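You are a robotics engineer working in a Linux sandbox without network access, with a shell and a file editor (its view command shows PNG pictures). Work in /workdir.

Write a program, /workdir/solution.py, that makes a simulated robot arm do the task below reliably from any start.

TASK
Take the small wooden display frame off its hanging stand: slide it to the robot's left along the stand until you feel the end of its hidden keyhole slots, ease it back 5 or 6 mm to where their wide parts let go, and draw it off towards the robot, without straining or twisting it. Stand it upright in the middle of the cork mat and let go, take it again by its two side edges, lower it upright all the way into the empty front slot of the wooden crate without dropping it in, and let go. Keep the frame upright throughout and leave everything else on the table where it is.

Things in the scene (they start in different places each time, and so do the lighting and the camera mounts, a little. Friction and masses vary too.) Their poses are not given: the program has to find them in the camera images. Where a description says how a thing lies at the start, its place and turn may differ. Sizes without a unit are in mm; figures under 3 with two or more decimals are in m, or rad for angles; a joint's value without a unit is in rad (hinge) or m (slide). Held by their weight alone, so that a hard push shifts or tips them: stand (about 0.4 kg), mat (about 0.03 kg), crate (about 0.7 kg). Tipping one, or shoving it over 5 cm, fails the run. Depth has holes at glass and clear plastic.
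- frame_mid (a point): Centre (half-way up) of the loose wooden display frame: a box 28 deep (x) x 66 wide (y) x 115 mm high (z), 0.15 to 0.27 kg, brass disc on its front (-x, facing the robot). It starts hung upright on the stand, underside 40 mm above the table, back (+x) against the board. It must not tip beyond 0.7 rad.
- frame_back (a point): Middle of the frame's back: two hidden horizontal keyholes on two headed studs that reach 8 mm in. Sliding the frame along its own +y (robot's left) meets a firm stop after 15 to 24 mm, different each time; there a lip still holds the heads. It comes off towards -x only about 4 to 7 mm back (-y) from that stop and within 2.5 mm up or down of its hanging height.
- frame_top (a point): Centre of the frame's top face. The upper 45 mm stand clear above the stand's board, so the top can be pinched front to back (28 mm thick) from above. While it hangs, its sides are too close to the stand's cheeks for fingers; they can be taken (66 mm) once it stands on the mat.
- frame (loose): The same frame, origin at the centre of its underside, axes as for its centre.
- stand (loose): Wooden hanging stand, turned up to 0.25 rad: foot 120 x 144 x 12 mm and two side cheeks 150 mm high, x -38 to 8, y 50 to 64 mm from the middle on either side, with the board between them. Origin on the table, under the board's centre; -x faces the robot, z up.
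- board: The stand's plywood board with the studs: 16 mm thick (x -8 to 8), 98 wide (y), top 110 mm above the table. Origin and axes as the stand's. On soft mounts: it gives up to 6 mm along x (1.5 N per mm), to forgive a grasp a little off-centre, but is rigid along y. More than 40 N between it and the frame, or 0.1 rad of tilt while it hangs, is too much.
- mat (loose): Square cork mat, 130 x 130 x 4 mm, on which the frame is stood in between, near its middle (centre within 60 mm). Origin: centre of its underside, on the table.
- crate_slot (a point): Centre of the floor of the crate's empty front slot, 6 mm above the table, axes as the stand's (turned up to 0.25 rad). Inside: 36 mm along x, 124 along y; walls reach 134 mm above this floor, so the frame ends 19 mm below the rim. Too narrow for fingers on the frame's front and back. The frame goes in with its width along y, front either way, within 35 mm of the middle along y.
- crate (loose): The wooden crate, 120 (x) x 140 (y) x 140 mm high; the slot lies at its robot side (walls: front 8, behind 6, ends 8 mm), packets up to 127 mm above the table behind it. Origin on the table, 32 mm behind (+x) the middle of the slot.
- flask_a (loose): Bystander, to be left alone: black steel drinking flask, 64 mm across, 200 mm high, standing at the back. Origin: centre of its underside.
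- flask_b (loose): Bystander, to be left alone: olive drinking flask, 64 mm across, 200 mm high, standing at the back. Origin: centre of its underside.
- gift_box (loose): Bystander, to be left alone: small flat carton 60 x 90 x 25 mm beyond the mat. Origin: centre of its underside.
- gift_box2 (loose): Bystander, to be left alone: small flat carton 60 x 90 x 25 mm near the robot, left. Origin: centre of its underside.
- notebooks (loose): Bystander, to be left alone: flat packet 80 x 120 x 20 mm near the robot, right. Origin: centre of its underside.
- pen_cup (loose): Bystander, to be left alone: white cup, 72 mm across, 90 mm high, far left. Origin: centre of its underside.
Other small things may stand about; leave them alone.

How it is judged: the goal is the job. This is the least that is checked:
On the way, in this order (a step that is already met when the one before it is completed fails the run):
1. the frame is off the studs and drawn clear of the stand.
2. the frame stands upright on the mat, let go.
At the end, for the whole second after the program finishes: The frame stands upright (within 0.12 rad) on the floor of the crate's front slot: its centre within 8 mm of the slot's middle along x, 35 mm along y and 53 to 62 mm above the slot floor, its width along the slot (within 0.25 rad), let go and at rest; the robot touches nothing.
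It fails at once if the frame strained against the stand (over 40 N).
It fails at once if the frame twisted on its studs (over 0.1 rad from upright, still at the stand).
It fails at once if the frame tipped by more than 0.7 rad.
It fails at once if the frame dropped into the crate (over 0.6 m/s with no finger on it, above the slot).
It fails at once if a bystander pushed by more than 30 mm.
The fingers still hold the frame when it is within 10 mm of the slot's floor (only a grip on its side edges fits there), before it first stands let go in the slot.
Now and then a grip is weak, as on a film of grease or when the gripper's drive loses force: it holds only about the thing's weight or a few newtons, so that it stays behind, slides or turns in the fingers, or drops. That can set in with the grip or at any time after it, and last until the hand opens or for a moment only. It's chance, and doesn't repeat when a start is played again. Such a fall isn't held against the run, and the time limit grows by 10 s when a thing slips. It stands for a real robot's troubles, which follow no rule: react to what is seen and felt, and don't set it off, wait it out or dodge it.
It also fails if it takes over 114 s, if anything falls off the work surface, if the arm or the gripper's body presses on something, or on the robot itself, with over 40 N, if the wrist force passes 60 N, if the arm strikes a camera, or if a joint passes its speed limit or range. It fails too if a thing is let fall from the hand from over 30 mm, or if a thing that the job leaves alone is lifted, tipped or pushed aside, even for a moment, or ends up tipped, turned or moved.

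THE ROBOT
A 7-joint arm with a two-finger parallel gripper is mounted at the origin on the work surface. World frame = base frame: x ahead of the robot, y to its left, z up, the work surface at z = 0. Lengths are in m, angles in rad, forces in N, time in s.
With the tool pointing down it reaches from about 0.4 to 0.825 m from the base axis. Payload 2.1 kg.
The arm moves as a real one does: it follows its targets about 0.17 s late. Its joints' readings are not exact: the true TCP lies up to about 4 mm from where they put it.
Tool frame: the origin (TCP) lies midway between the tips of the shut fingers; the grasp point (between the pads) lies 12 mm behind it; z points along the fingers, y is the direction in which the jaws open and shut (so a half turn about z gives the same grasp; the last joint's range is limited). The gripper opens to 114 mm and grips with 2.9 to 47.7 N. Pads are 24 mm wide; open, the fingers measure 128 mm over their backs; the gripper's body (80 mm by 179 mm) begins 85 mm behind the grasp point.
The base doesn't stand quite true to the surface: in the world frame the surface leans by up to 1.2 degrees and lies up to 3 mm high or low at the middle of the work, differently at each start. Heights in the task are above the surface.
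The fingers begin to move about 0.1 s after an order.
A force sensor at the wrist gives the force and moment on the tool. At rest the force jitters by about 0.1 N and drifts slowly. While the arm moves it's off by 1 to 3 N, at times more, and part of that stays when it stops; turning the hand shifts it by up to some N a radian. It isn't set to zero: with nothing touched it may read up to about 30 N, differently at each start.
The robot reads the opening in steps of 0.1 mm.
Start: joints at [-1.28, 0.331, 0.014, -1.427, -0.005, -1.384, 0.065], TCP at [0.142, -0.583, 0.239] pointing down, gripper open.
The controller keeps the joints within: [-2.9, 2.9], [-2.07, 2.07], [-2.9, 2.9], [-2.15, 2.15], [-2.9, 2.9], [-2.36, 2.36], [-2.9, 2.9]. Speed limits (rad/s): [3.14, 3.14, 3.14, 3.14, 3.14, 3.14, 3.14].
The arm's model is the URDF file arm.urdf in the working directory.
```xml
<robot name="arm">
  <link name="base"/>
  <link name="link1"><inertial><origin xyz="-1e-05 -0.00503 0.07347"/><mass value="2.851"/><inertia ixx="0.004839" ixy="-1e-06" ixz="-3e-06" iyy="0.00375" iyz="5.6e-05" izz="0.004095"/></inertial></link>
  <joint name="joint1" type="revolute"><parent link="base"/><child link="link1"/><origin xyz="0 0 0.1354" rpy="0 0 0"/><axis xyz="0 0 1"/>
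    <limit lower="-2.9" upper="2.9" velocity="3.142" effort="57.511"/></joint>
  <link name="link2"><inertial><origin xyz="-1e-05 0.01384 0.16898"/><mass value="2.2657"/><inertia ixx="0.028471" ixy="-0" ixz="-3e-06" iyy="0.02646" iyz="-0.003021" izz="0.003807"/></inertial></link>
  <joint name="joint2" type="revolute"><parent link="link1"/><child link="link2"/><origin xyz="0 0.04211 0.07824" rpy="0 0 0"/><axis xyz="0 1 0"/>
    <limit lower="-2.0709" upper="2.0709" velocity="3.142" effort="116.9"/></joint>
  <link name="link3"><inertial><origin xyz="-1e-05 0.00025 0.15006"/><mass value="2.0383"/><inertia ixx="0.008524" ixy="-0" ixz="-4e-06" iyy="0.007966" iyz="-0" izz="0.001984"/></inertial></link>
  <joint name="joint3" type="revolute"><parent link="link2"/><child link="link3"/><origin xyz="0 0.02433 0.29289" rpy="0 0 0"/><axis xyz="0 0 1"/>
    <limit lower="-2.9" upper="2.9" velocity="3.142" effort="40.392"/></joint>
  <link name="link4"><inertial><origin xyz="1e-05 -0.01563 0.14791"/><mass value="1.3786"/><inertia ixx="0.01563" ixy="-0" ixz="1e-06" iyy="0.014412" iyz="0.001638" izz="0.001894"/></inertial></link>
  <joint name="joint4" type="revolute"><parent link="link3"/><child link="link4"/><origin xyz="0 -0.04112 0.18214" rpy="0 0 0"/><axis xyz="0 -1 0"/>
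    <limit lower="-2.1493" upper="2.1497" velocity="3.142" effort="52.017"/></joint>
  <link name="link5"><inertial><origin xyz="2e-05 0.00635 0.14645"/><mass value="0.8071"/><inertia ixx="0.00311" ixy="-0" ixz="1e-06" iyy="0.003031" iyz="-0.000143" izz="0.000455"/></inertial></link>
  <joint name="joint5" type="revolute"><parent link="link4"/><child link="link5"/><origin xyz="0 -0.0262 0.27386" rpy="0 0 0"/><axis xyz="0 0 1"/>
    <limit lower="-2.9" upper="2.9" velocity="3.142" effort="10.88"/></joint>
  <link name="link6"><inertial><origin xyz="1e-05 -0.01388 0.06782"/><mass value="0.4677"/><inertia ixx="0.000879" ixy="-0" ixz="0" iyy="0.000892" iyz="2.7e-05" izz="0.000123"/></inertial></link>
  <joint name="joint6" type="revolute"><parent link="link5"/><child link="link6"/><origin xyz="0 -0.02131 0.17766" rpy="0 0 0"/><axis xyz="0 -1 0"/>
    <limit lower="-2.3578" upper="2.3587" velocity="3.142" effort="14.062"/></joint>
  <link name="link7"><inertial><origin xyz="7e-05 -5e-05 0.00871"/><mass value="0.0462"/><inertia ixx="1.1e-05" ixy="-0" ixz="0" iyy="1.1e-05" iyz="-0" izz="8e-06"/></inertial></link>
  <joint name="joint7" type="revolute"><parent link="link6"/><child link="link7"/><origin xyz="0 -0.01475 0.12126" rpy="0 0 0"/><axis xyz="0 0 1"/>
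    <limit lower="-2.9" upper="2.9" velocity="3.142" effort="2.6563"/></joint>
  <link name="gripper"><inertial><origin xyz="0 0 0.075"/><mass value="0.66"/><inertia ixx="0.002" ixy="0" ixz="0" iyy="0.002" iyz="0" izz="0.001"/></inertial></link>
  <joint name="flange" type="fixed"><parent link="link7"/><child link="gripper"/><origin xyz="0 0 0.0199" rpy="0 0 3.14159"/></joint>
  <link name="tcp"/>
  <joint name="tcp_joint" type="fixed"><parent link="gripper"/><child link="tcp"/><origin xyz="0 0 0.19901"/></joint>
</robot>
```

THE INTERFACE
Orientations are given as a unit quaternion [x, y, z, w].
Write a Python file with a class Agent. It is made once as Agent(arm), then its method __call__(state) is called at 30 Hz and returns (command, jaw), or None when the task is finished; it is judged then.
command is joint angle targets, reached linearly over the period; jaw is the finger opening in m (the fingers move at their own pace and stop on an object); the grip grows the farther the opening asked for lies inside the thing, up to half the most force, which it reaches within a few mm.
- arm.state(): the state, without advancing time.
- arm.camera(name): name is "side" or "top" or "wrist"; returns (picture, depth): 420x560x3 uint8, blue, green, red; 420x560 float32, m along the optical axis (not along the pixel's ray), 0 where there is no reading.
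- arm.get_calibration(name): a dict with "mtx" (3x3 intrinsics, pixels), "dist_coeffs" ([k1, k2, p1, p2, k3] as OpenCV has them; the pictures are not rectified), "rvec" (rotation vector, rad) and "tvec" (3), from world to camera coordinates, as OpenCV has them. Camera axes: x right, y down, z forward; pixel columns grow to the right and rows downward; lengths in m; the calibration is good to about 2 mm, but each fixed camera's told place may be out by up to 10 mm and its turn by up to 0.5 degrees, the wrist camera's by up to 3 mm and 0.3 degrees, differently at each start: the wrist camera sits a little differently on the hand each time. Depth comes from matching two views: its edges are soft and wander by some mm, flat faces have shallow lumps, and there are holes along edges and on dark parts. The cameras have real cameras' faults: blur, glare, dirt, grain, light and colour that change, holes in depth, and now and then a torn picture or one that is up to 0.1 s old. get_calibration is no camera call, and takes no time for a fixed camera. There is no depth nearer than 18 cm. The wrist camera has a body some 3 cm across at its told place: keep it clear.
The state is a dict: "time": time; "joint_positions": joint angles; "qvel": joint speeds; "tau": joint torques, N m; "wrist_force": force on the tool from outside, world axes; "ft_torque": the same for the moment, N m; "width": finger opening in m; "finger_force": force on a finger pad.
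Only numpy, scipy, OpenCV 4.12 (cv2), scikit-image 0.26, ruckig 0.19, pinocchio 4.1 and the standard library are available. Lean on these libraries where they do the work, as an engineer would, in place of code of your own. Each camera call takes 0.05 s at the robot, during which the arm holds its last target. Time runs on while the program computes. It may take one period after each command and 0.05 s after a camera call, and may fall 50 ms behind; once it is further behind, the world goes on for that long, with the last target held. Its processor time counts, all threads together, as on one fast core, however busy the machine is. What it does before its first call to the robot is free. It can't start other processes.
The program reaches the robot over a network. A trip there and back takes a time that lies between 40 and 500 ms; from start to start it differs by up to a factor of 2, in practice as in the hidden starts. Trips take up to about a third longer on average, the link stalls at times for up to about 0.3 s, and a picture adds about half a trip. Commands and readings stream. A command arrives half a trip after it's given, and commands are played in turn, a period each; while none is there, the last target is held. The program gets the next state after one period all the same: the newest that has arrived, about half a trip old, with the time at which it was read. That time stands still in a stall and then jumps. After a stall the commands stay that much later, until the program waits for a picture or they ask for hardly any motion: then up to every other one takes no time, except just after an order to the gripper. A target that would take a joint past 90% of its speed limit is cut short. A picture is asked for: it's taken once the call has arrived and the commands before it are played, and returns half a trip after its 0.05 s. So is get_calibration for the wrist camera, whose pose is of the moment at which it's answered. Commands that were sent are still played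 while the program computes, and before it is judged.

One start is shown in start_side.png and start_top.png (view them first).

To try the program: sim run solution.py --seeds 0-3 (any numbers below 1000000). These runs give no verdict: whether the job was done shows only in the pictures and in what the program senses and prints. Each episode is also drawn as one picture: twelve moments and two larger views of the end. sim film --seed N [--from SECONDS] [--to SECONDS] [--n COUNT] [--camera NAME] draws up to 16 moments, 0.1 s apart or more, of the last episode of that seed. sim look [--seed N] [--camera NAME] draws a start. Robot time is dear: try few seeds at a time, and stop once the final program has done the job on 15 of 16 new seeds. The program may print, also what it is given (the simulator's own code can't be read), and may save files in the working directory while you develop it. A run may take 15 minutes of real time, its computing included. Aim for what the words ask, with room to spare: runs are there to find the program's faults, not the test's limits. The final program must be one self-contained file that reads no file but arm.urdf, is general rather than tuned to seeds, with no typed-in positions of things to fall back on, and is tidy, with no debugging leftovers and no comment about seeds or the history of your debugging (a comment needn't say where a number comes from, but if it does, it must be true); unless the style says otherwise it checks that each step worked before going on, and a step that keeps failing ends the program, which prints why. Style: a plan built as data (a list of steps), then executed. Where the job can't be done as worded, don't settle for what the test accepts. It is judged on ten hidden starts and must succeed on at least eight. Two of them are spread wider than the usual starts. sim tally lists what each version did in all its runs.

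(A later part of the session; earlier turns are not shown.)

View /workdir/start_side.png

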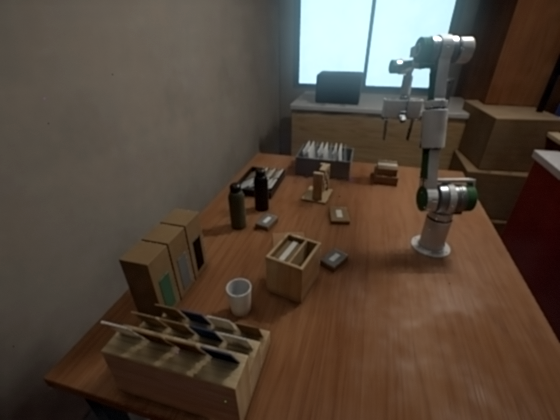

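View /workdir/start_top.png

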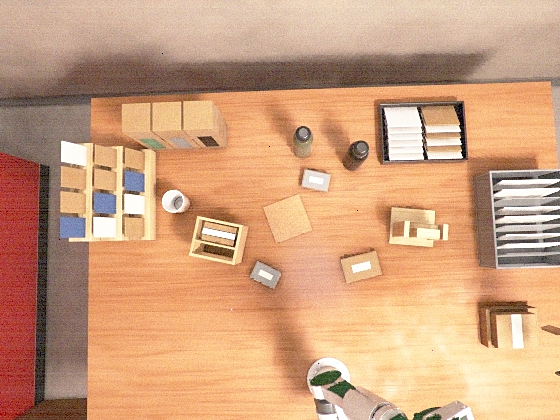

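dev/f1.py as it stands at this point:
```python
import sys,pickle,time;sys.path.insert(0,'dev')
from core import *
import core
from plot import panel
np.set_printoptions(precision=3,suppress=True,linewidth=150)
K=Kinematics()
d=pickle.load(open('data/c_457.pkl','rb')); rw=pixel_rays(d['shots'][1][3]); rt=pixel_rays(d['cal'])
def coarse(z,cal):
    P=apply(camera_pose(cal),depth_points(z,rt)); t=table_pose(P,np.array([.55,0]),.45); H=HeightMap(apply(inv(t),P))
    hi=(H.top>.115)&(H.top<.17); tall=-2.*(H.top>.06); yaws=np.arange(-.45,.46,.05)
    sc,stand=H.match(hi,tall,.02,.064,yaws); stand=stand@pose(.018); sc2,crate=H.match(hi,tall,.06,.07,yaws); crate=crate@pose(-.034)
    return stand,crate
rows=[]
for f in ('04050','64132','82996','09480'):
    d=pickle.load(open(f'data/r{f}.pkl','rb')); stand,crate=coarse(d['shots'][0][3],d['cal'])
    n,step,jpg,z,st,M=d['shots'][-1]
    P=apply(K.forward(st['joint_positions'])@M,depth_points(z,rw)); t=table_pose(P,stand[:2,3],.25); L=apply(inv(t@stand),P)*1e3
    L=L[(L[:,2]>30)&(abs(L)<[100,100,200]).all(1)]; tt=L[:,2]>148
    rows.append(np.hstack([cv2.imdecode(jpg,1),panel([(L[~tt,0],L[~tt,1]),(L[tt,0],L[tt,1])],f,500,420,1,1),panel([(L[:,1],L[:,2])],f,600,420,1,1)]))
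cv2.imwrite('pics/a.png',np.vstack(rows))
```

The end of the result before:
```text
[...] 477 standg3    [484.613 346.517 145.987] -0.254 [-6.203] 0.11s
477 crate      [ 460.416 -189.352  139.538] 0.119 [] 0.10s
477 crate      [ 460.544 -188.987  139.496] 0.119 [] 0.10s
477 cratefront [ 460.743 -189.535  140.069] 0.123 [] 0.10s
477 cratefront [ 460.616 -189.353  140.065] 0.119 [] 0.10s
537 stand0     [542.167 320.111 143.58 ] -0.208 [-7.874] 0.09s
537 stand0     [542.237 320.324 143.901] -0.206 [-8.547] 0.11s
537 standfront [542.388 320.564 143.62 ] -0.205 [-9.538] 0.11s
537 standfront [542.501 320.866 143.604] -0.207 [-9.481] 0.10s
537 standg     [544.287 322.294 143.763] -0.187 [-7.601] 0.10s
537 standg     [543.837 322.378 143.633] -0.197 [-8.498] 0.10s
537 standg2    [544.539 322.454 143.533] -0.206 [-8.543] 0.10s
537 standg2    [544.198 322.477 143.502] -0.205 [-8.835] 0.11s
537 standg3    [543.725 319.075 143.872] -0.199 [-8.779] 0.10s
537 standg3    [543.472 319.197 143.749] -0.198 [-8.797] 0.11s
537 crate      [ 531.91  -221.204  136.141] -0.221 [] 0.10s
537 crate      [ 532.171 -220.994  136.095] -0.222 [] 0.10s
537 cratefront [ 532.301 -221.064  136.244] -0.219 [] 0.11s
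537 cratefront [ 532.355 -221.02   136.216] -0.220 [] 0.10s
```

```bash
cd /workdir; rm data/r*.pkl; cat dev/core.py dev/exp1_body.py dev/logwrap.py > dev/exp1.py; sim run dev/exp1.py --seeds 0-3 && python dev/pl.py grip end $(ls data/r*.pkl | sed 's/data.r//;s/.pkl//')
```

View /workdir/pics/a.png

```text
seed 0: ran (34.03 s, 0.57 s of it while the program computed)
  peaks (forces smoothed over 0.04 s; joint_speed as a share of its limit): {'wrist_N': 6.5, 'joint_speed': 0.74}
  printed:
    look1 [484.962 346.852 145.949] -0.2537750854249997 [ 0.003 -0.005] [-6.409]
    look2 [484.985 351.296 146.166] -0.22813991511164605 [-0.005 -0.006] [-6.715]
    df [-0.221  0.029  0.291] 0.028013000000000003 23.686258792877197
    hit False
    LOG data/r04050.pkl t 32.55
seed 1: ran (35.07 s, 0.57 s of it while the program computed)
  peaks (forces smoothed over 0.04 s; joint_speed as a share of its limit): {'wrist_N': 4.01, 'joint_speed': 0.75}
  printed:
    look1 [ 474.959 -221.828  141.432] 0.22123808485447236 [0.02  0.006] [-7.104]
    look2 [ 478.115 -218.528  141.437] 0.21824277718606272 [0.02  0.003] [-7.057]
    df [ 0.263 -0.057  0.176] 0.028013000000000003 23.68004947900772
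    hit False
    LOG data/r94639.pkl t 33.5167
seed 2: ran (33.98 s, 0.6 s of it while the program computed)
  peaks (forces smoothed over 0.04 s; joint_speed as a share of its limit): {'wrist_N': 5.32, 'joint_speed': 0.74}
  printed:
    look1 [544.477 318.634 143.62 ] -0.21616784885629023 [-0.008 -0.007] [-8.235]
    look2 [542.925 322.659 143.595] -0.20454272388555844 [-0.001 -0.009] [-8.239]
    df [ 0.14  -0.075  0.155] 0.028013000000000003 23.668321073055267
    hit False
    LOG data/r48768.pkl t 32.475
seed 3: ran (33.02 s, 0.57 s of it while the program computed)
  peaks (forces smoothed over 0.04 s; joint_speed as a share of its limit): {'wrist_N': 5.02, 'joint_speed': 0.75}
  printed:
    look1 [ 590.709 -239.645  139.26 ] 0.047526747172789846 [-0.013  0.001] [-10.119]
    look2 [ 592.998 -240.894  139.392] 0.056240868259856414 [-0.018 -0.003] [-9.84]
    df [ 0.667 -0.177 -0.318] 0.027904 23.850563764572144
    hit False
    LOG data/r09480.pkl t 31.5583
seed 0 drawn, picture: /workdir/pics/film_13_0.png
seed 1 drawn, picture: /workdir/pics/film_13_1.png
seed 2 drawn, picture: /workdir/pics/film_13_2.png
seed 3 drawn, picture: /workdir/pics/film_13_3.png
4 run
```

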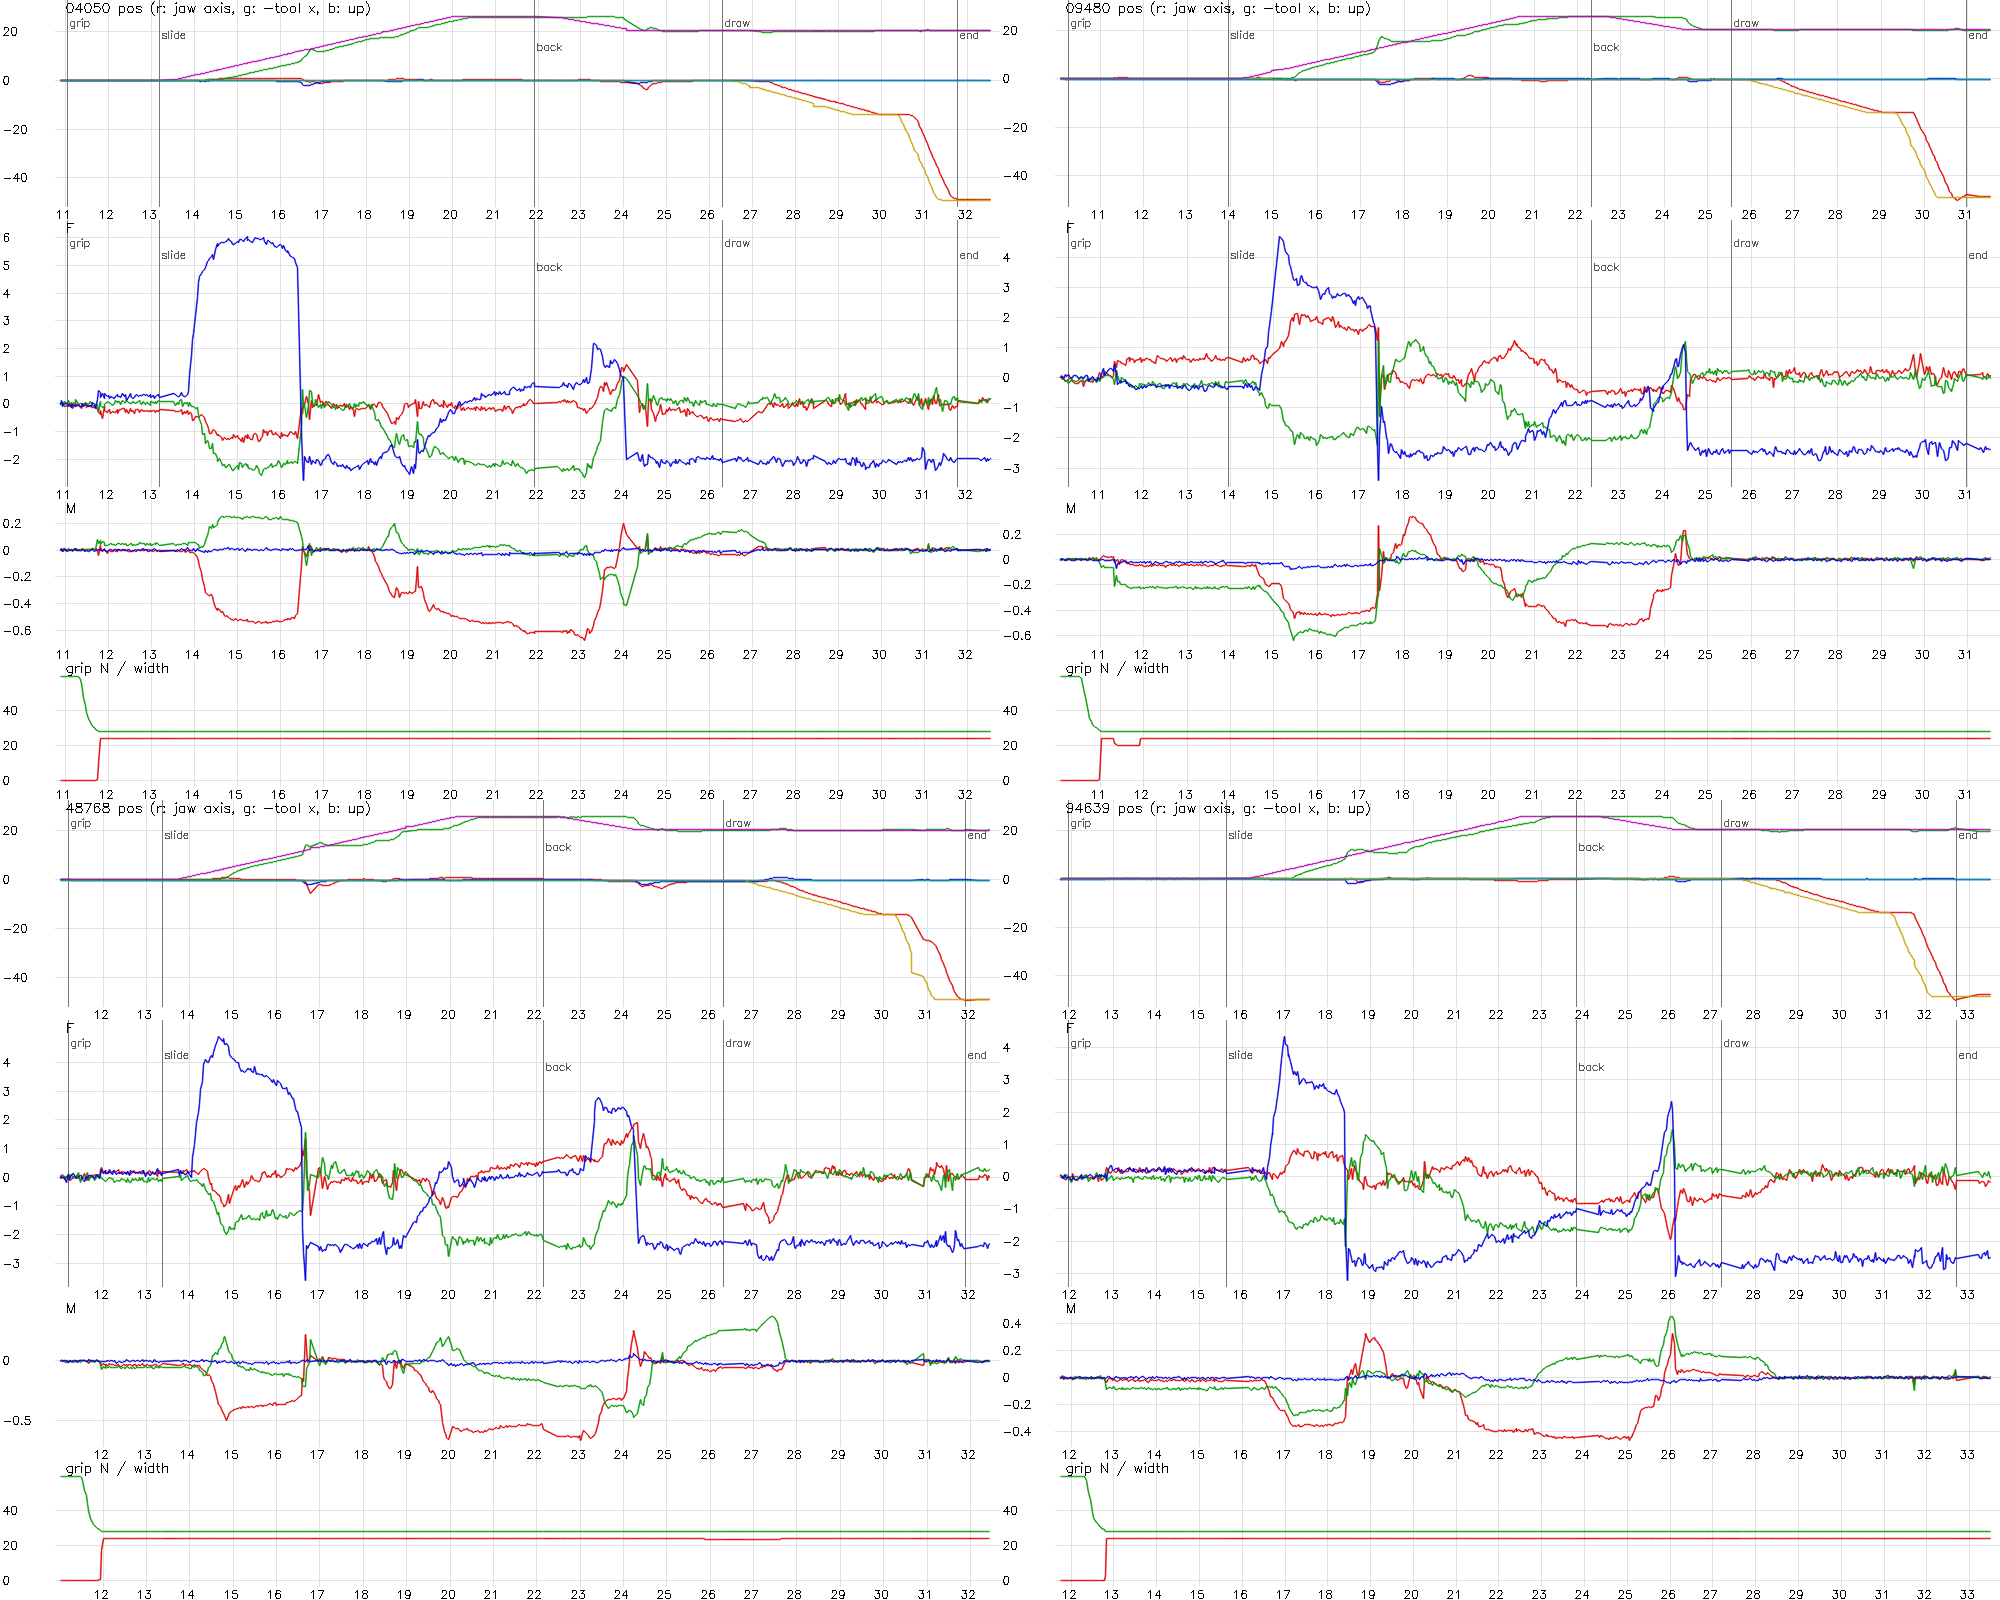

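```bash
cd /workdir; cat > dev/f3.py <<'E'
exec(open('dev/f1.py').read().split('rows=[]')[0])
rows=[]
for f in sys.argv[1:]:
    d=pickle.load(open(f'data/r{f}.pkl','rb')); stand,crate=coarse(d['shots'][0][3],d['cal'])
    n,step,jpg,z,st,M=d['shots'][2]; M=d['shots'][-1][5]
    P=apply(K.forward(st['joint_positions'])@M,depth_points(z,rw)); S,e=fit_shape(P,table_pose(P,stand[:2,3],.25)@stand,loaded_stand,[-.007])
    a=[];b=[]
    for n,step,jpg,z,st,M in d['shots'][3:7]:
        T=K.forward(st['joint_positions']); L=apply(inv(S)@T@M,depth_points(z,rw))*1e3; L=L[(abs(L)<[90,90,200]).all(1)&(L[:,2]>5)]
        h=(inv(S)@T)[:3,3]*1e3; m=abs(L[:,0]-h[0])<10
        def face(m):
            Q=L[m]
            if len(Q)<10: return None
            k=np.ones(len(Q),bool)
            for _ in range(5): c=np.polyfit(Q[k,2]-95,Q[k,1],1); r=abs(Q[:,1]-np.polyval(c,Q[:,2]-95)); k=r<3*np.median(r)
            return c,len(Q)
        print(f,step,h,'frame',face(m&(abs(L[:,1]-h[1]+33)<5)&(L[:,2]>45)),'cheek',face((abs(L[:,1]-53)<8)&(L[:,2]>114)&(abs(L[:,0]+15)<22)))
        c=cv2.applyColorMap(np.clip((z-.17)/.15*255,0,255).astype('u1'),cv2.COLORMAP_TURBO); c[z==0]=0
        a.append(np.hstack([cv2.imdecode(jpg,1)[60:380,160:400],c[60:380,160:400]]));b.append(panel([(L[~m,1],L[~m,2]),(L[m,1],L[m,2])],step,480,380,1,1))
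    rows+=[np.hstack(a),np.hstack(b)]
cv2.imwrite('pics/a.png',np.vstack(rows[:4]))
E
python dev/f3.py 04050 48768 09480 94639; sim film --seed 0 --from 13 --to 32 --n 8
```

View /workdir/pics/a.png

View /workdir/pics/film_13_3.png

```text
04050 grip [-23.178  -6.699 120.029] frame (array([  0.072, -41.237]), 194) cheek (array([-0.13 , 54.325]), 20)
04050 slide [-23.096  19.104 120.075] frame (array([  0.003, -13.894]), 742) cheek None
04050 back [-23.361  13.649 119.962] frame (array([  0.003, -19.089]), 736) cheek (array([ 0.034, 56.083]), 67)
04050 draw [-72.286  13.49  119.977] frame (array([ -0.   , -19.211]), 734) cheek None
48768 grip [-22.741  -8.372 120.025] frame (array([  0.054, -42.425]), 87) cheek (array([-0.008, 50.513]), 25)
48768 slide [-22.643  17.373 120.117] frame (array([  0.009, -15.362]), 764) cheek None
48768 back [-23.458  11.691 119.56 ] frame (array([ -0.006, -20.902]), 749) cheek (array([ 0.18 , 46.413]), 92)
48768 draw [-72.091  12.079 119.959] frame (array([ -0.006, -20.436]), 739) cheek None
09480 grip [-22.621 -10.046 120.03 ] frame None cheek None
09480 slide [-23.148  15.828 120.101] frame (array([  0.009, -16.886]), 719) cheek None
09480 back [-23.052  10.241 119.788] frame (array([  0.002, -22.148]), 747) cheek (array([ 0.135, 47.031]), 69)
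09480 draw [-71.462  10.11  119.991] frame (array([  0.013, -22.321]), 743) cheek None
94639 grip [-22.85   -7.142 120.024] frame (array([  0.064, -41.609]), 183) cheek (array([ 0.035, 49.075]), 14)
94639 slide [-23.011  18.913 120.03 ] frame (array([ -0.005, -13.659]), 736) cheek None
94639 back [-22.956  13.19  120.01 ] frame (array([ -0.013, -19.343]), 714) cheek (array([ 0.007, 56.766]), 69)
94639 draw [-71.003  12.363 119.97 ] frame (array([ -0.007, -20.297]), 719) cheek None
picture: /workdir/pics/part_0_0.png
```

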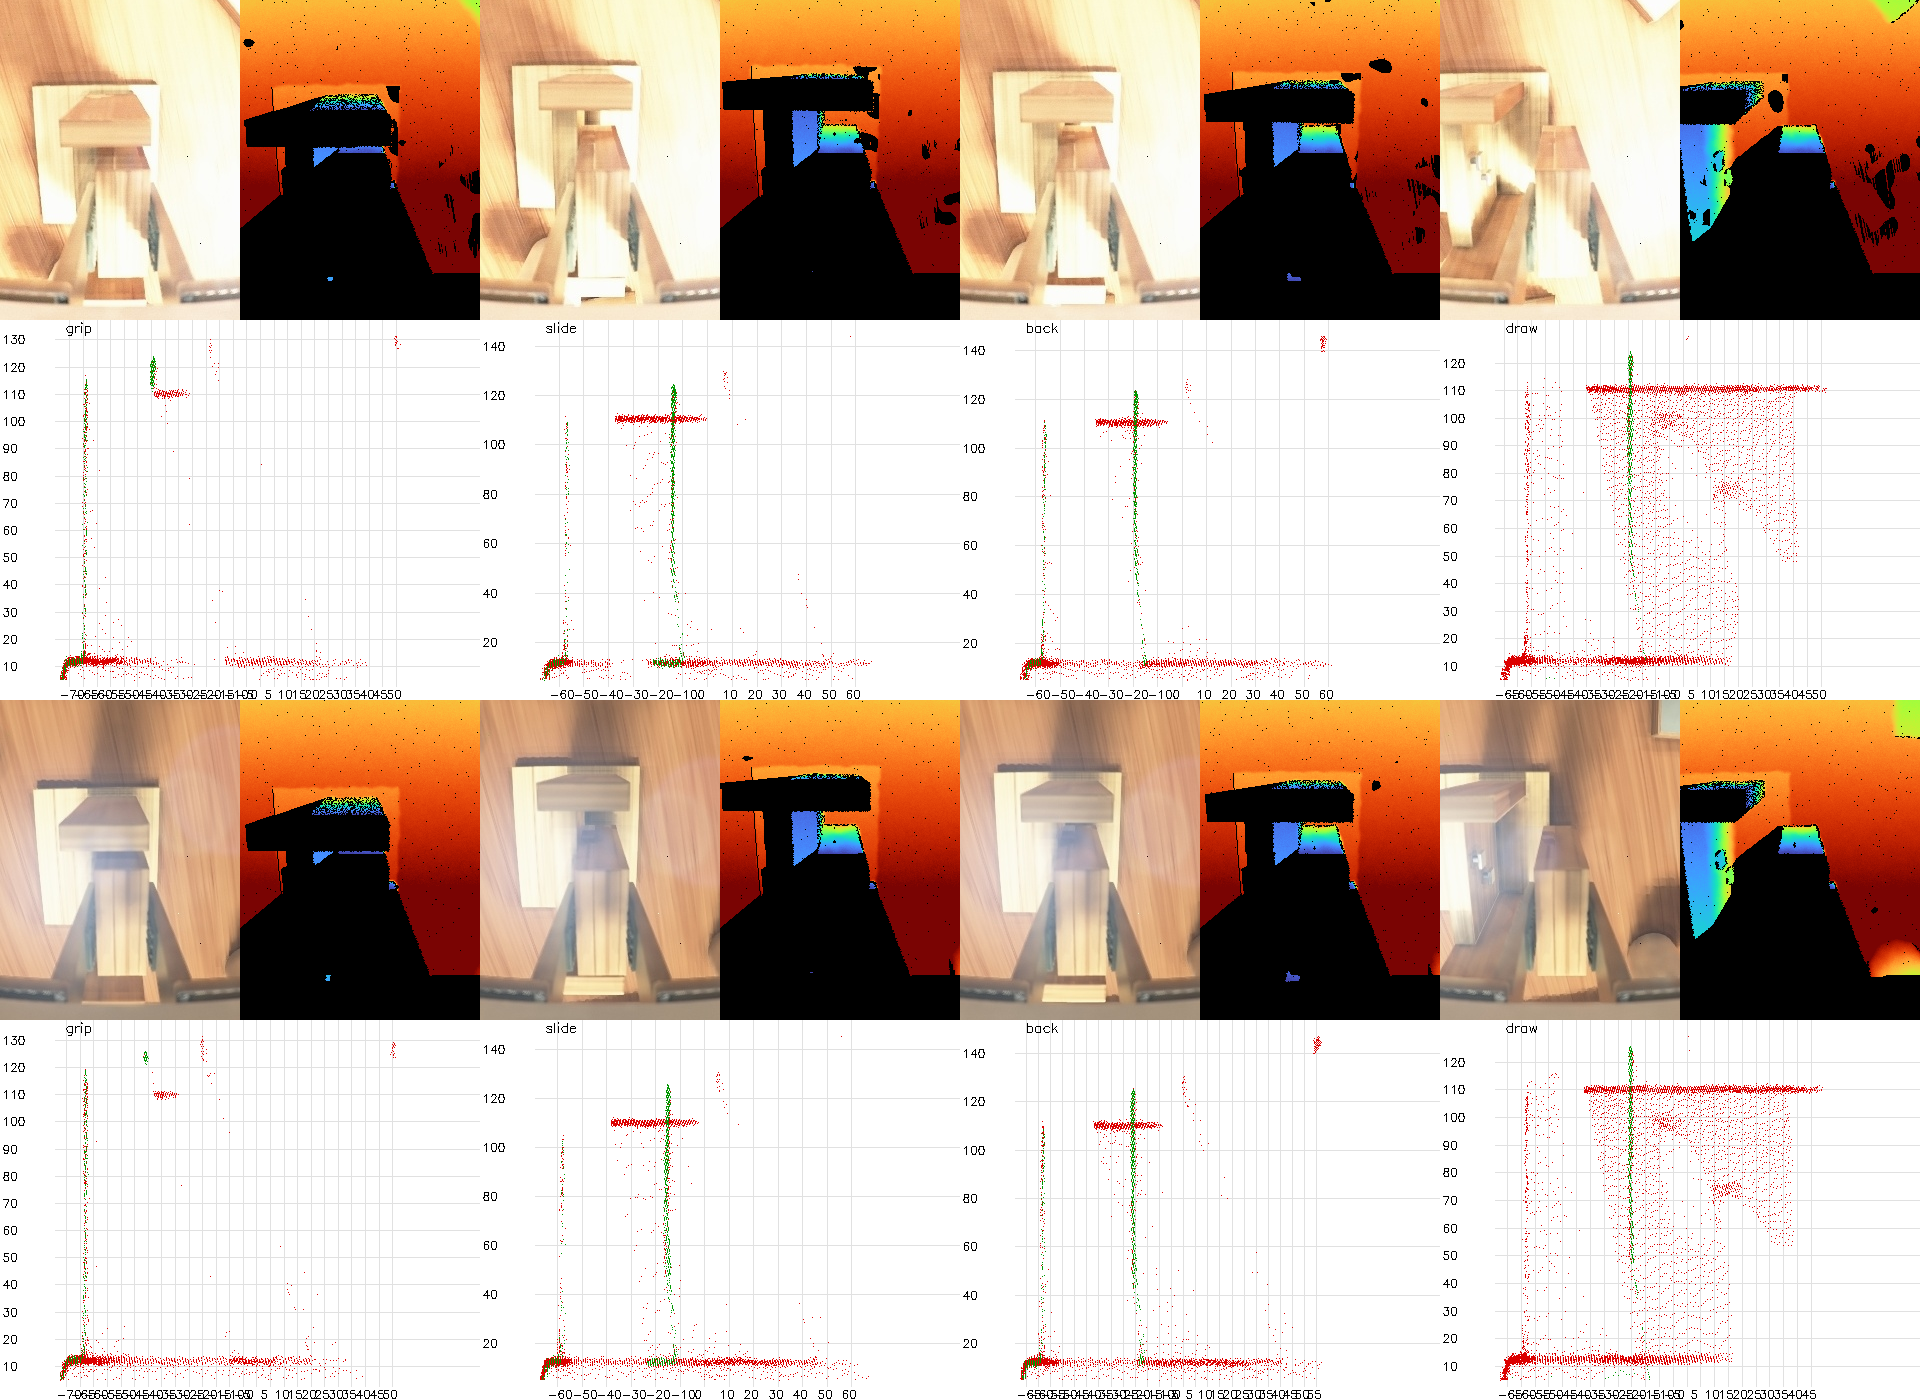

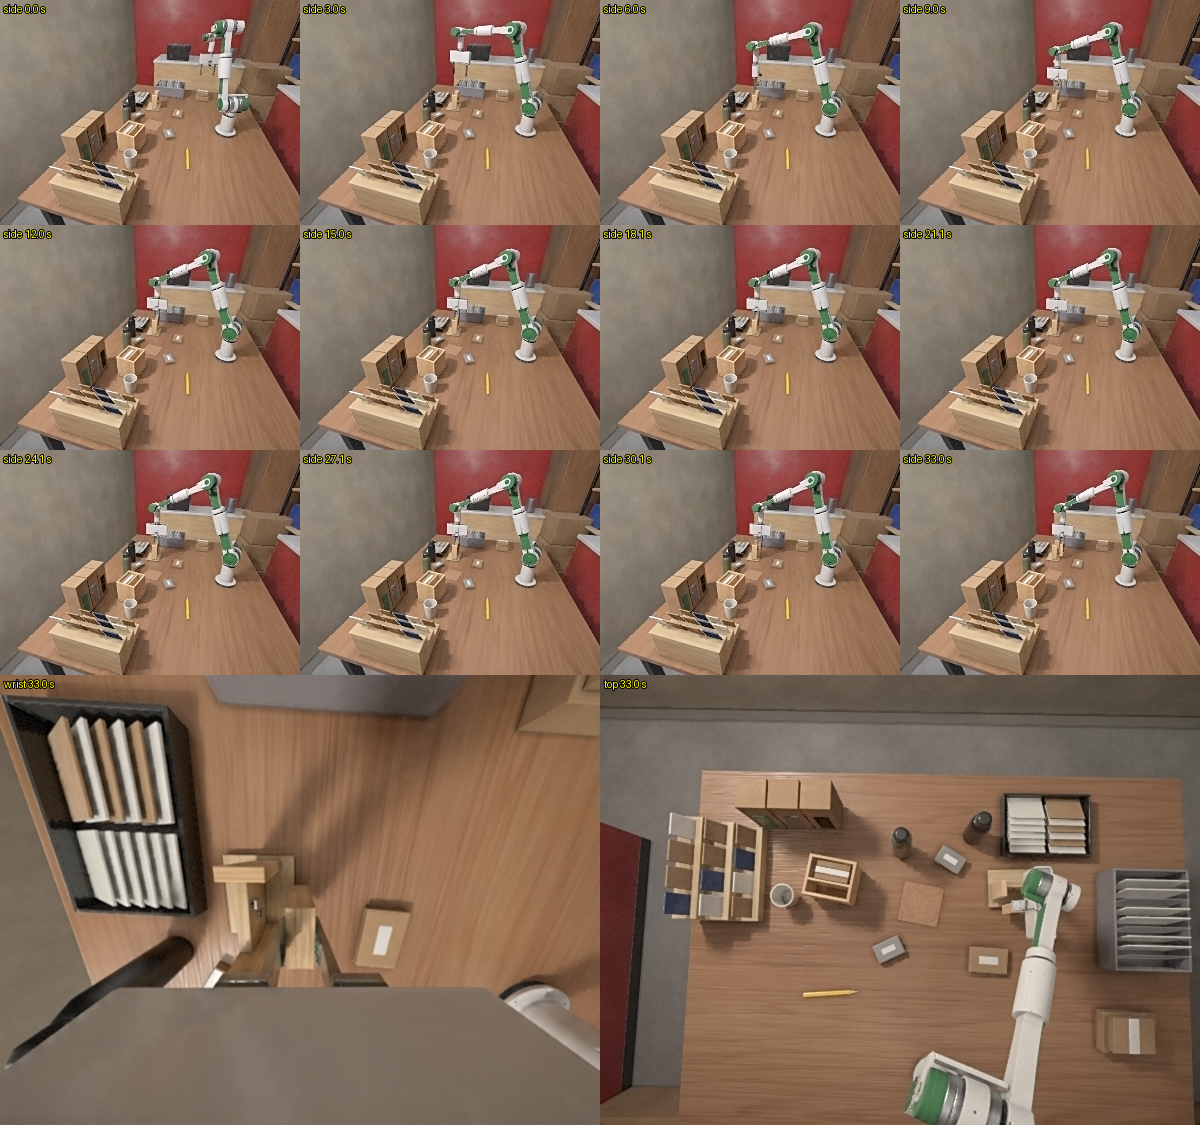

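```bash
cd /workdir; cat > dev/f4.py <<'E'
exec(open('dev/f1.py').read().split('rows=[]')[0])
for f in sys.argv[1:]:
    d=pickle.load(open(f'data/r{f}.pkl','rb')); stand,crate=coarse(d['shots'][0][3],d['cal'])
    n,step,jpg,z,st,M=d['shots'][2]; M=d['shots'][-1][5]
    P=apply(K.forward(st['joint_positions'])@M,depth_points(z,rw)); S,e=fit_shape(P,table_pose(P,stand[:2,3],.25)@stand,loaded_stand,[-.007])
    for n,step,jpg,z,st,M in d['shots'][3:7]:
        T=K.forward(st['joint_positions']); L=apply(inv(S)@T@M,depth_points(z,rw))*1e3
        h=(inv(S)@T)[:3,3]*1e3
        ch=L[(abs(L[:,0]+15)<20)&(abs(L[:,2]-60)<40)&(abs(L[:,1]+60)<12)]
        ft=L[(abs(L[:,0]-15)<50)&(abs(L[:,2]-6)<3)&(abs(L[:,1]+68)<12)]
        bd=L[(abs(L[:,2]-110)<2.5)&(abs(L[:,1]+20)<30)&(abs(L[:,0]+3)<25)&(L[:,1]<h[1]-37)]
        Q=apply(M,depth_points(z,rw))*1e3; c=M[:3,3]*1e3
        Q=Q[(abs(Q[:,1])<9)&(abs(Q[:,0]-33)<25)&(Q[:,2]<130)]
        F=Q[(Q[:,2]<60)&(abs(Q[:,0]-33)<12)]; out=''
        if len(F)>200:
            k=np.ones(len(F),bool)
            for _ in range(5): p=np.polyfit(F[k,2],F[k,0],1); r=abs(F[:,0]-np.polyval(p,F[:,2])); k=r<3*np.median(r)
            D=Q-c; s=(np.polyval(p,c[2])-c[0])/(D[:,0]-p[0]*D[:,2]); zs=c[2]+s*D[:,2]
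            out=[p]+[np.percentile(zs[abs(zs-Q[:,2])<t],99).round(1) for t in (6,12,20)]
        print(f,step.ljust(6),'hand %.2f cheek %.2f (%d) foot %.2f rel %.2f %.2f'%(h[1],np.median(ch[:,1]),len(ch),np.median(ft[:,1]),h[1]-np.median(ch[:,1])-64,h[1]-np.median(ft[:,1])-72),'board',np.percentile(bd[:,0],[3,97]) if len(bd) else None,out)
    L=apply(inv(S),P)*1e3; L=L[(abs(L[:,2]-12)<2)&(abs(L[:,1])<70)&(abs(L[:,0])<90)]; print('foot x',np.percentile(L[:,0],[.5,99.5]))
E
python dev/f4.py 04050 48768 09480 94639
```

```text
04050 grip   hand -6.70 cheek -64.49 (303) foot -72.58 rel -6.21 -6.12 board None 
04050 slide  hand 19.10 cheek -57.15 (105) foot -65.57 rel 12.26 12.68 board [-7.811  6.902] [array([ 0.004, 32.921]), np.float64(111.7), np.float64(117.3), np.float64(123.4)]
04050 back   hand 13.65 cheek -56.50 (170) foot -64.56 rel 6.15 6.20 board [-8.082  6.538] [array([ 0.006, 32.605]), np.float64(69.6), np.float64(73.3), np.float64(78.5)]
04050 draw   hand 13.49 cheek -56.66 (168) foot -64.87 rel 6.15 6.36 board [-8.614  6.664] [array([ 0.003, 32.657]), np.float64(124.9), np.float64(130.9), np.float64(137.4)]
foot x [-59.33   59.123]
48768 grip   hand -8.37 cheek -63.20 (337) foot -71.28 rel -9.17 -9.09 board None 
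48768 slide  hand 17.37 cheek -58.44 (103) foot -66.32 rel 11.81 11.70 board [-7.073  7.762] [array([ 0.017, 32.444]), np.float64(110.4), np.float64(115.7), np.float64(126.8)]
48768 back   hand 11.69 cheek -58.38 (182) foot -66.59 rel 6.07 6.29 board [-7.914  6.061] [array([-0.004, 32.727]), np.float64(71.5), np.float64(75.8), np.float64(94.4)]
48768 draw   hand 12.08 cheek -58.05 (140) foot -66.32 rel 6.12 6.40 board [-9.161  5.803] [array([ 0.002, 32.598]), np.float64(125.0), np.float64(125.2), np.float64(137.5)]
foot x [-61.867  60.036]
09480 grip   hand -10.05 cheek -63.41 (298) foot -71.67 rel -10.64 -10.38 board None 
09480 slide  hand 15.83 cheek -59.54 (77) foot -68.22 rel 11.37 12.05 board [-9.495  5.229] [array([ 0.009, 32.497]), np.float64(112.5), np.float64(118.3), np.float64(124.4)]
09480 back   hand 10.24 cheek -59.37 (127) foot -68.21 rel 5.61 6.45 board [-9.546  4.606] [array([ 0.   , 32.368]), np.float64(77.4), np.float64(101.6), np.float64(101.6)]
09480 draw   hand 10.11 cheek -59.25 (133) foot -67.46 rel 5.36 5.57 board [-10.953   4.122] [array([ 0.012, 32.116]), np.float64(124.2), np.float64(130.3), np.float64(136.8)]
foot x [-59.814  59.804]
94639 grip   hand -7.14 cheek -63.98 (313) foot -72.22 rel -7.16 -6.93 board None 
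94639 slide  hand 18.91 cheek -56.91 (74) foot -65.13 rel 11.82 12.04 board [-7.528  7.421] [array([-0.007, 32.718]), np.float64(109.4), np.float64(115.3), np.float64(127.7)]
94639 back   hand 13.19 cheek -56.97 (158) foot -64.82 rel 6.16 6.01 board [-7.435  7.231] [array([-0.009, 32.796]), np.float64(74.4), np.float64(99.1), np.float64(99.1)]
94639 draw   hand 12.36 cheek -56.66 (164) foot -64.63 rel 5.03 4.99 board [-7.199  7.368] [array([-0.009, 32.843]), np.float64(122.4), np.float64(128.9), np.float64(135.6)]
foot x [-58.995  58.896]
```

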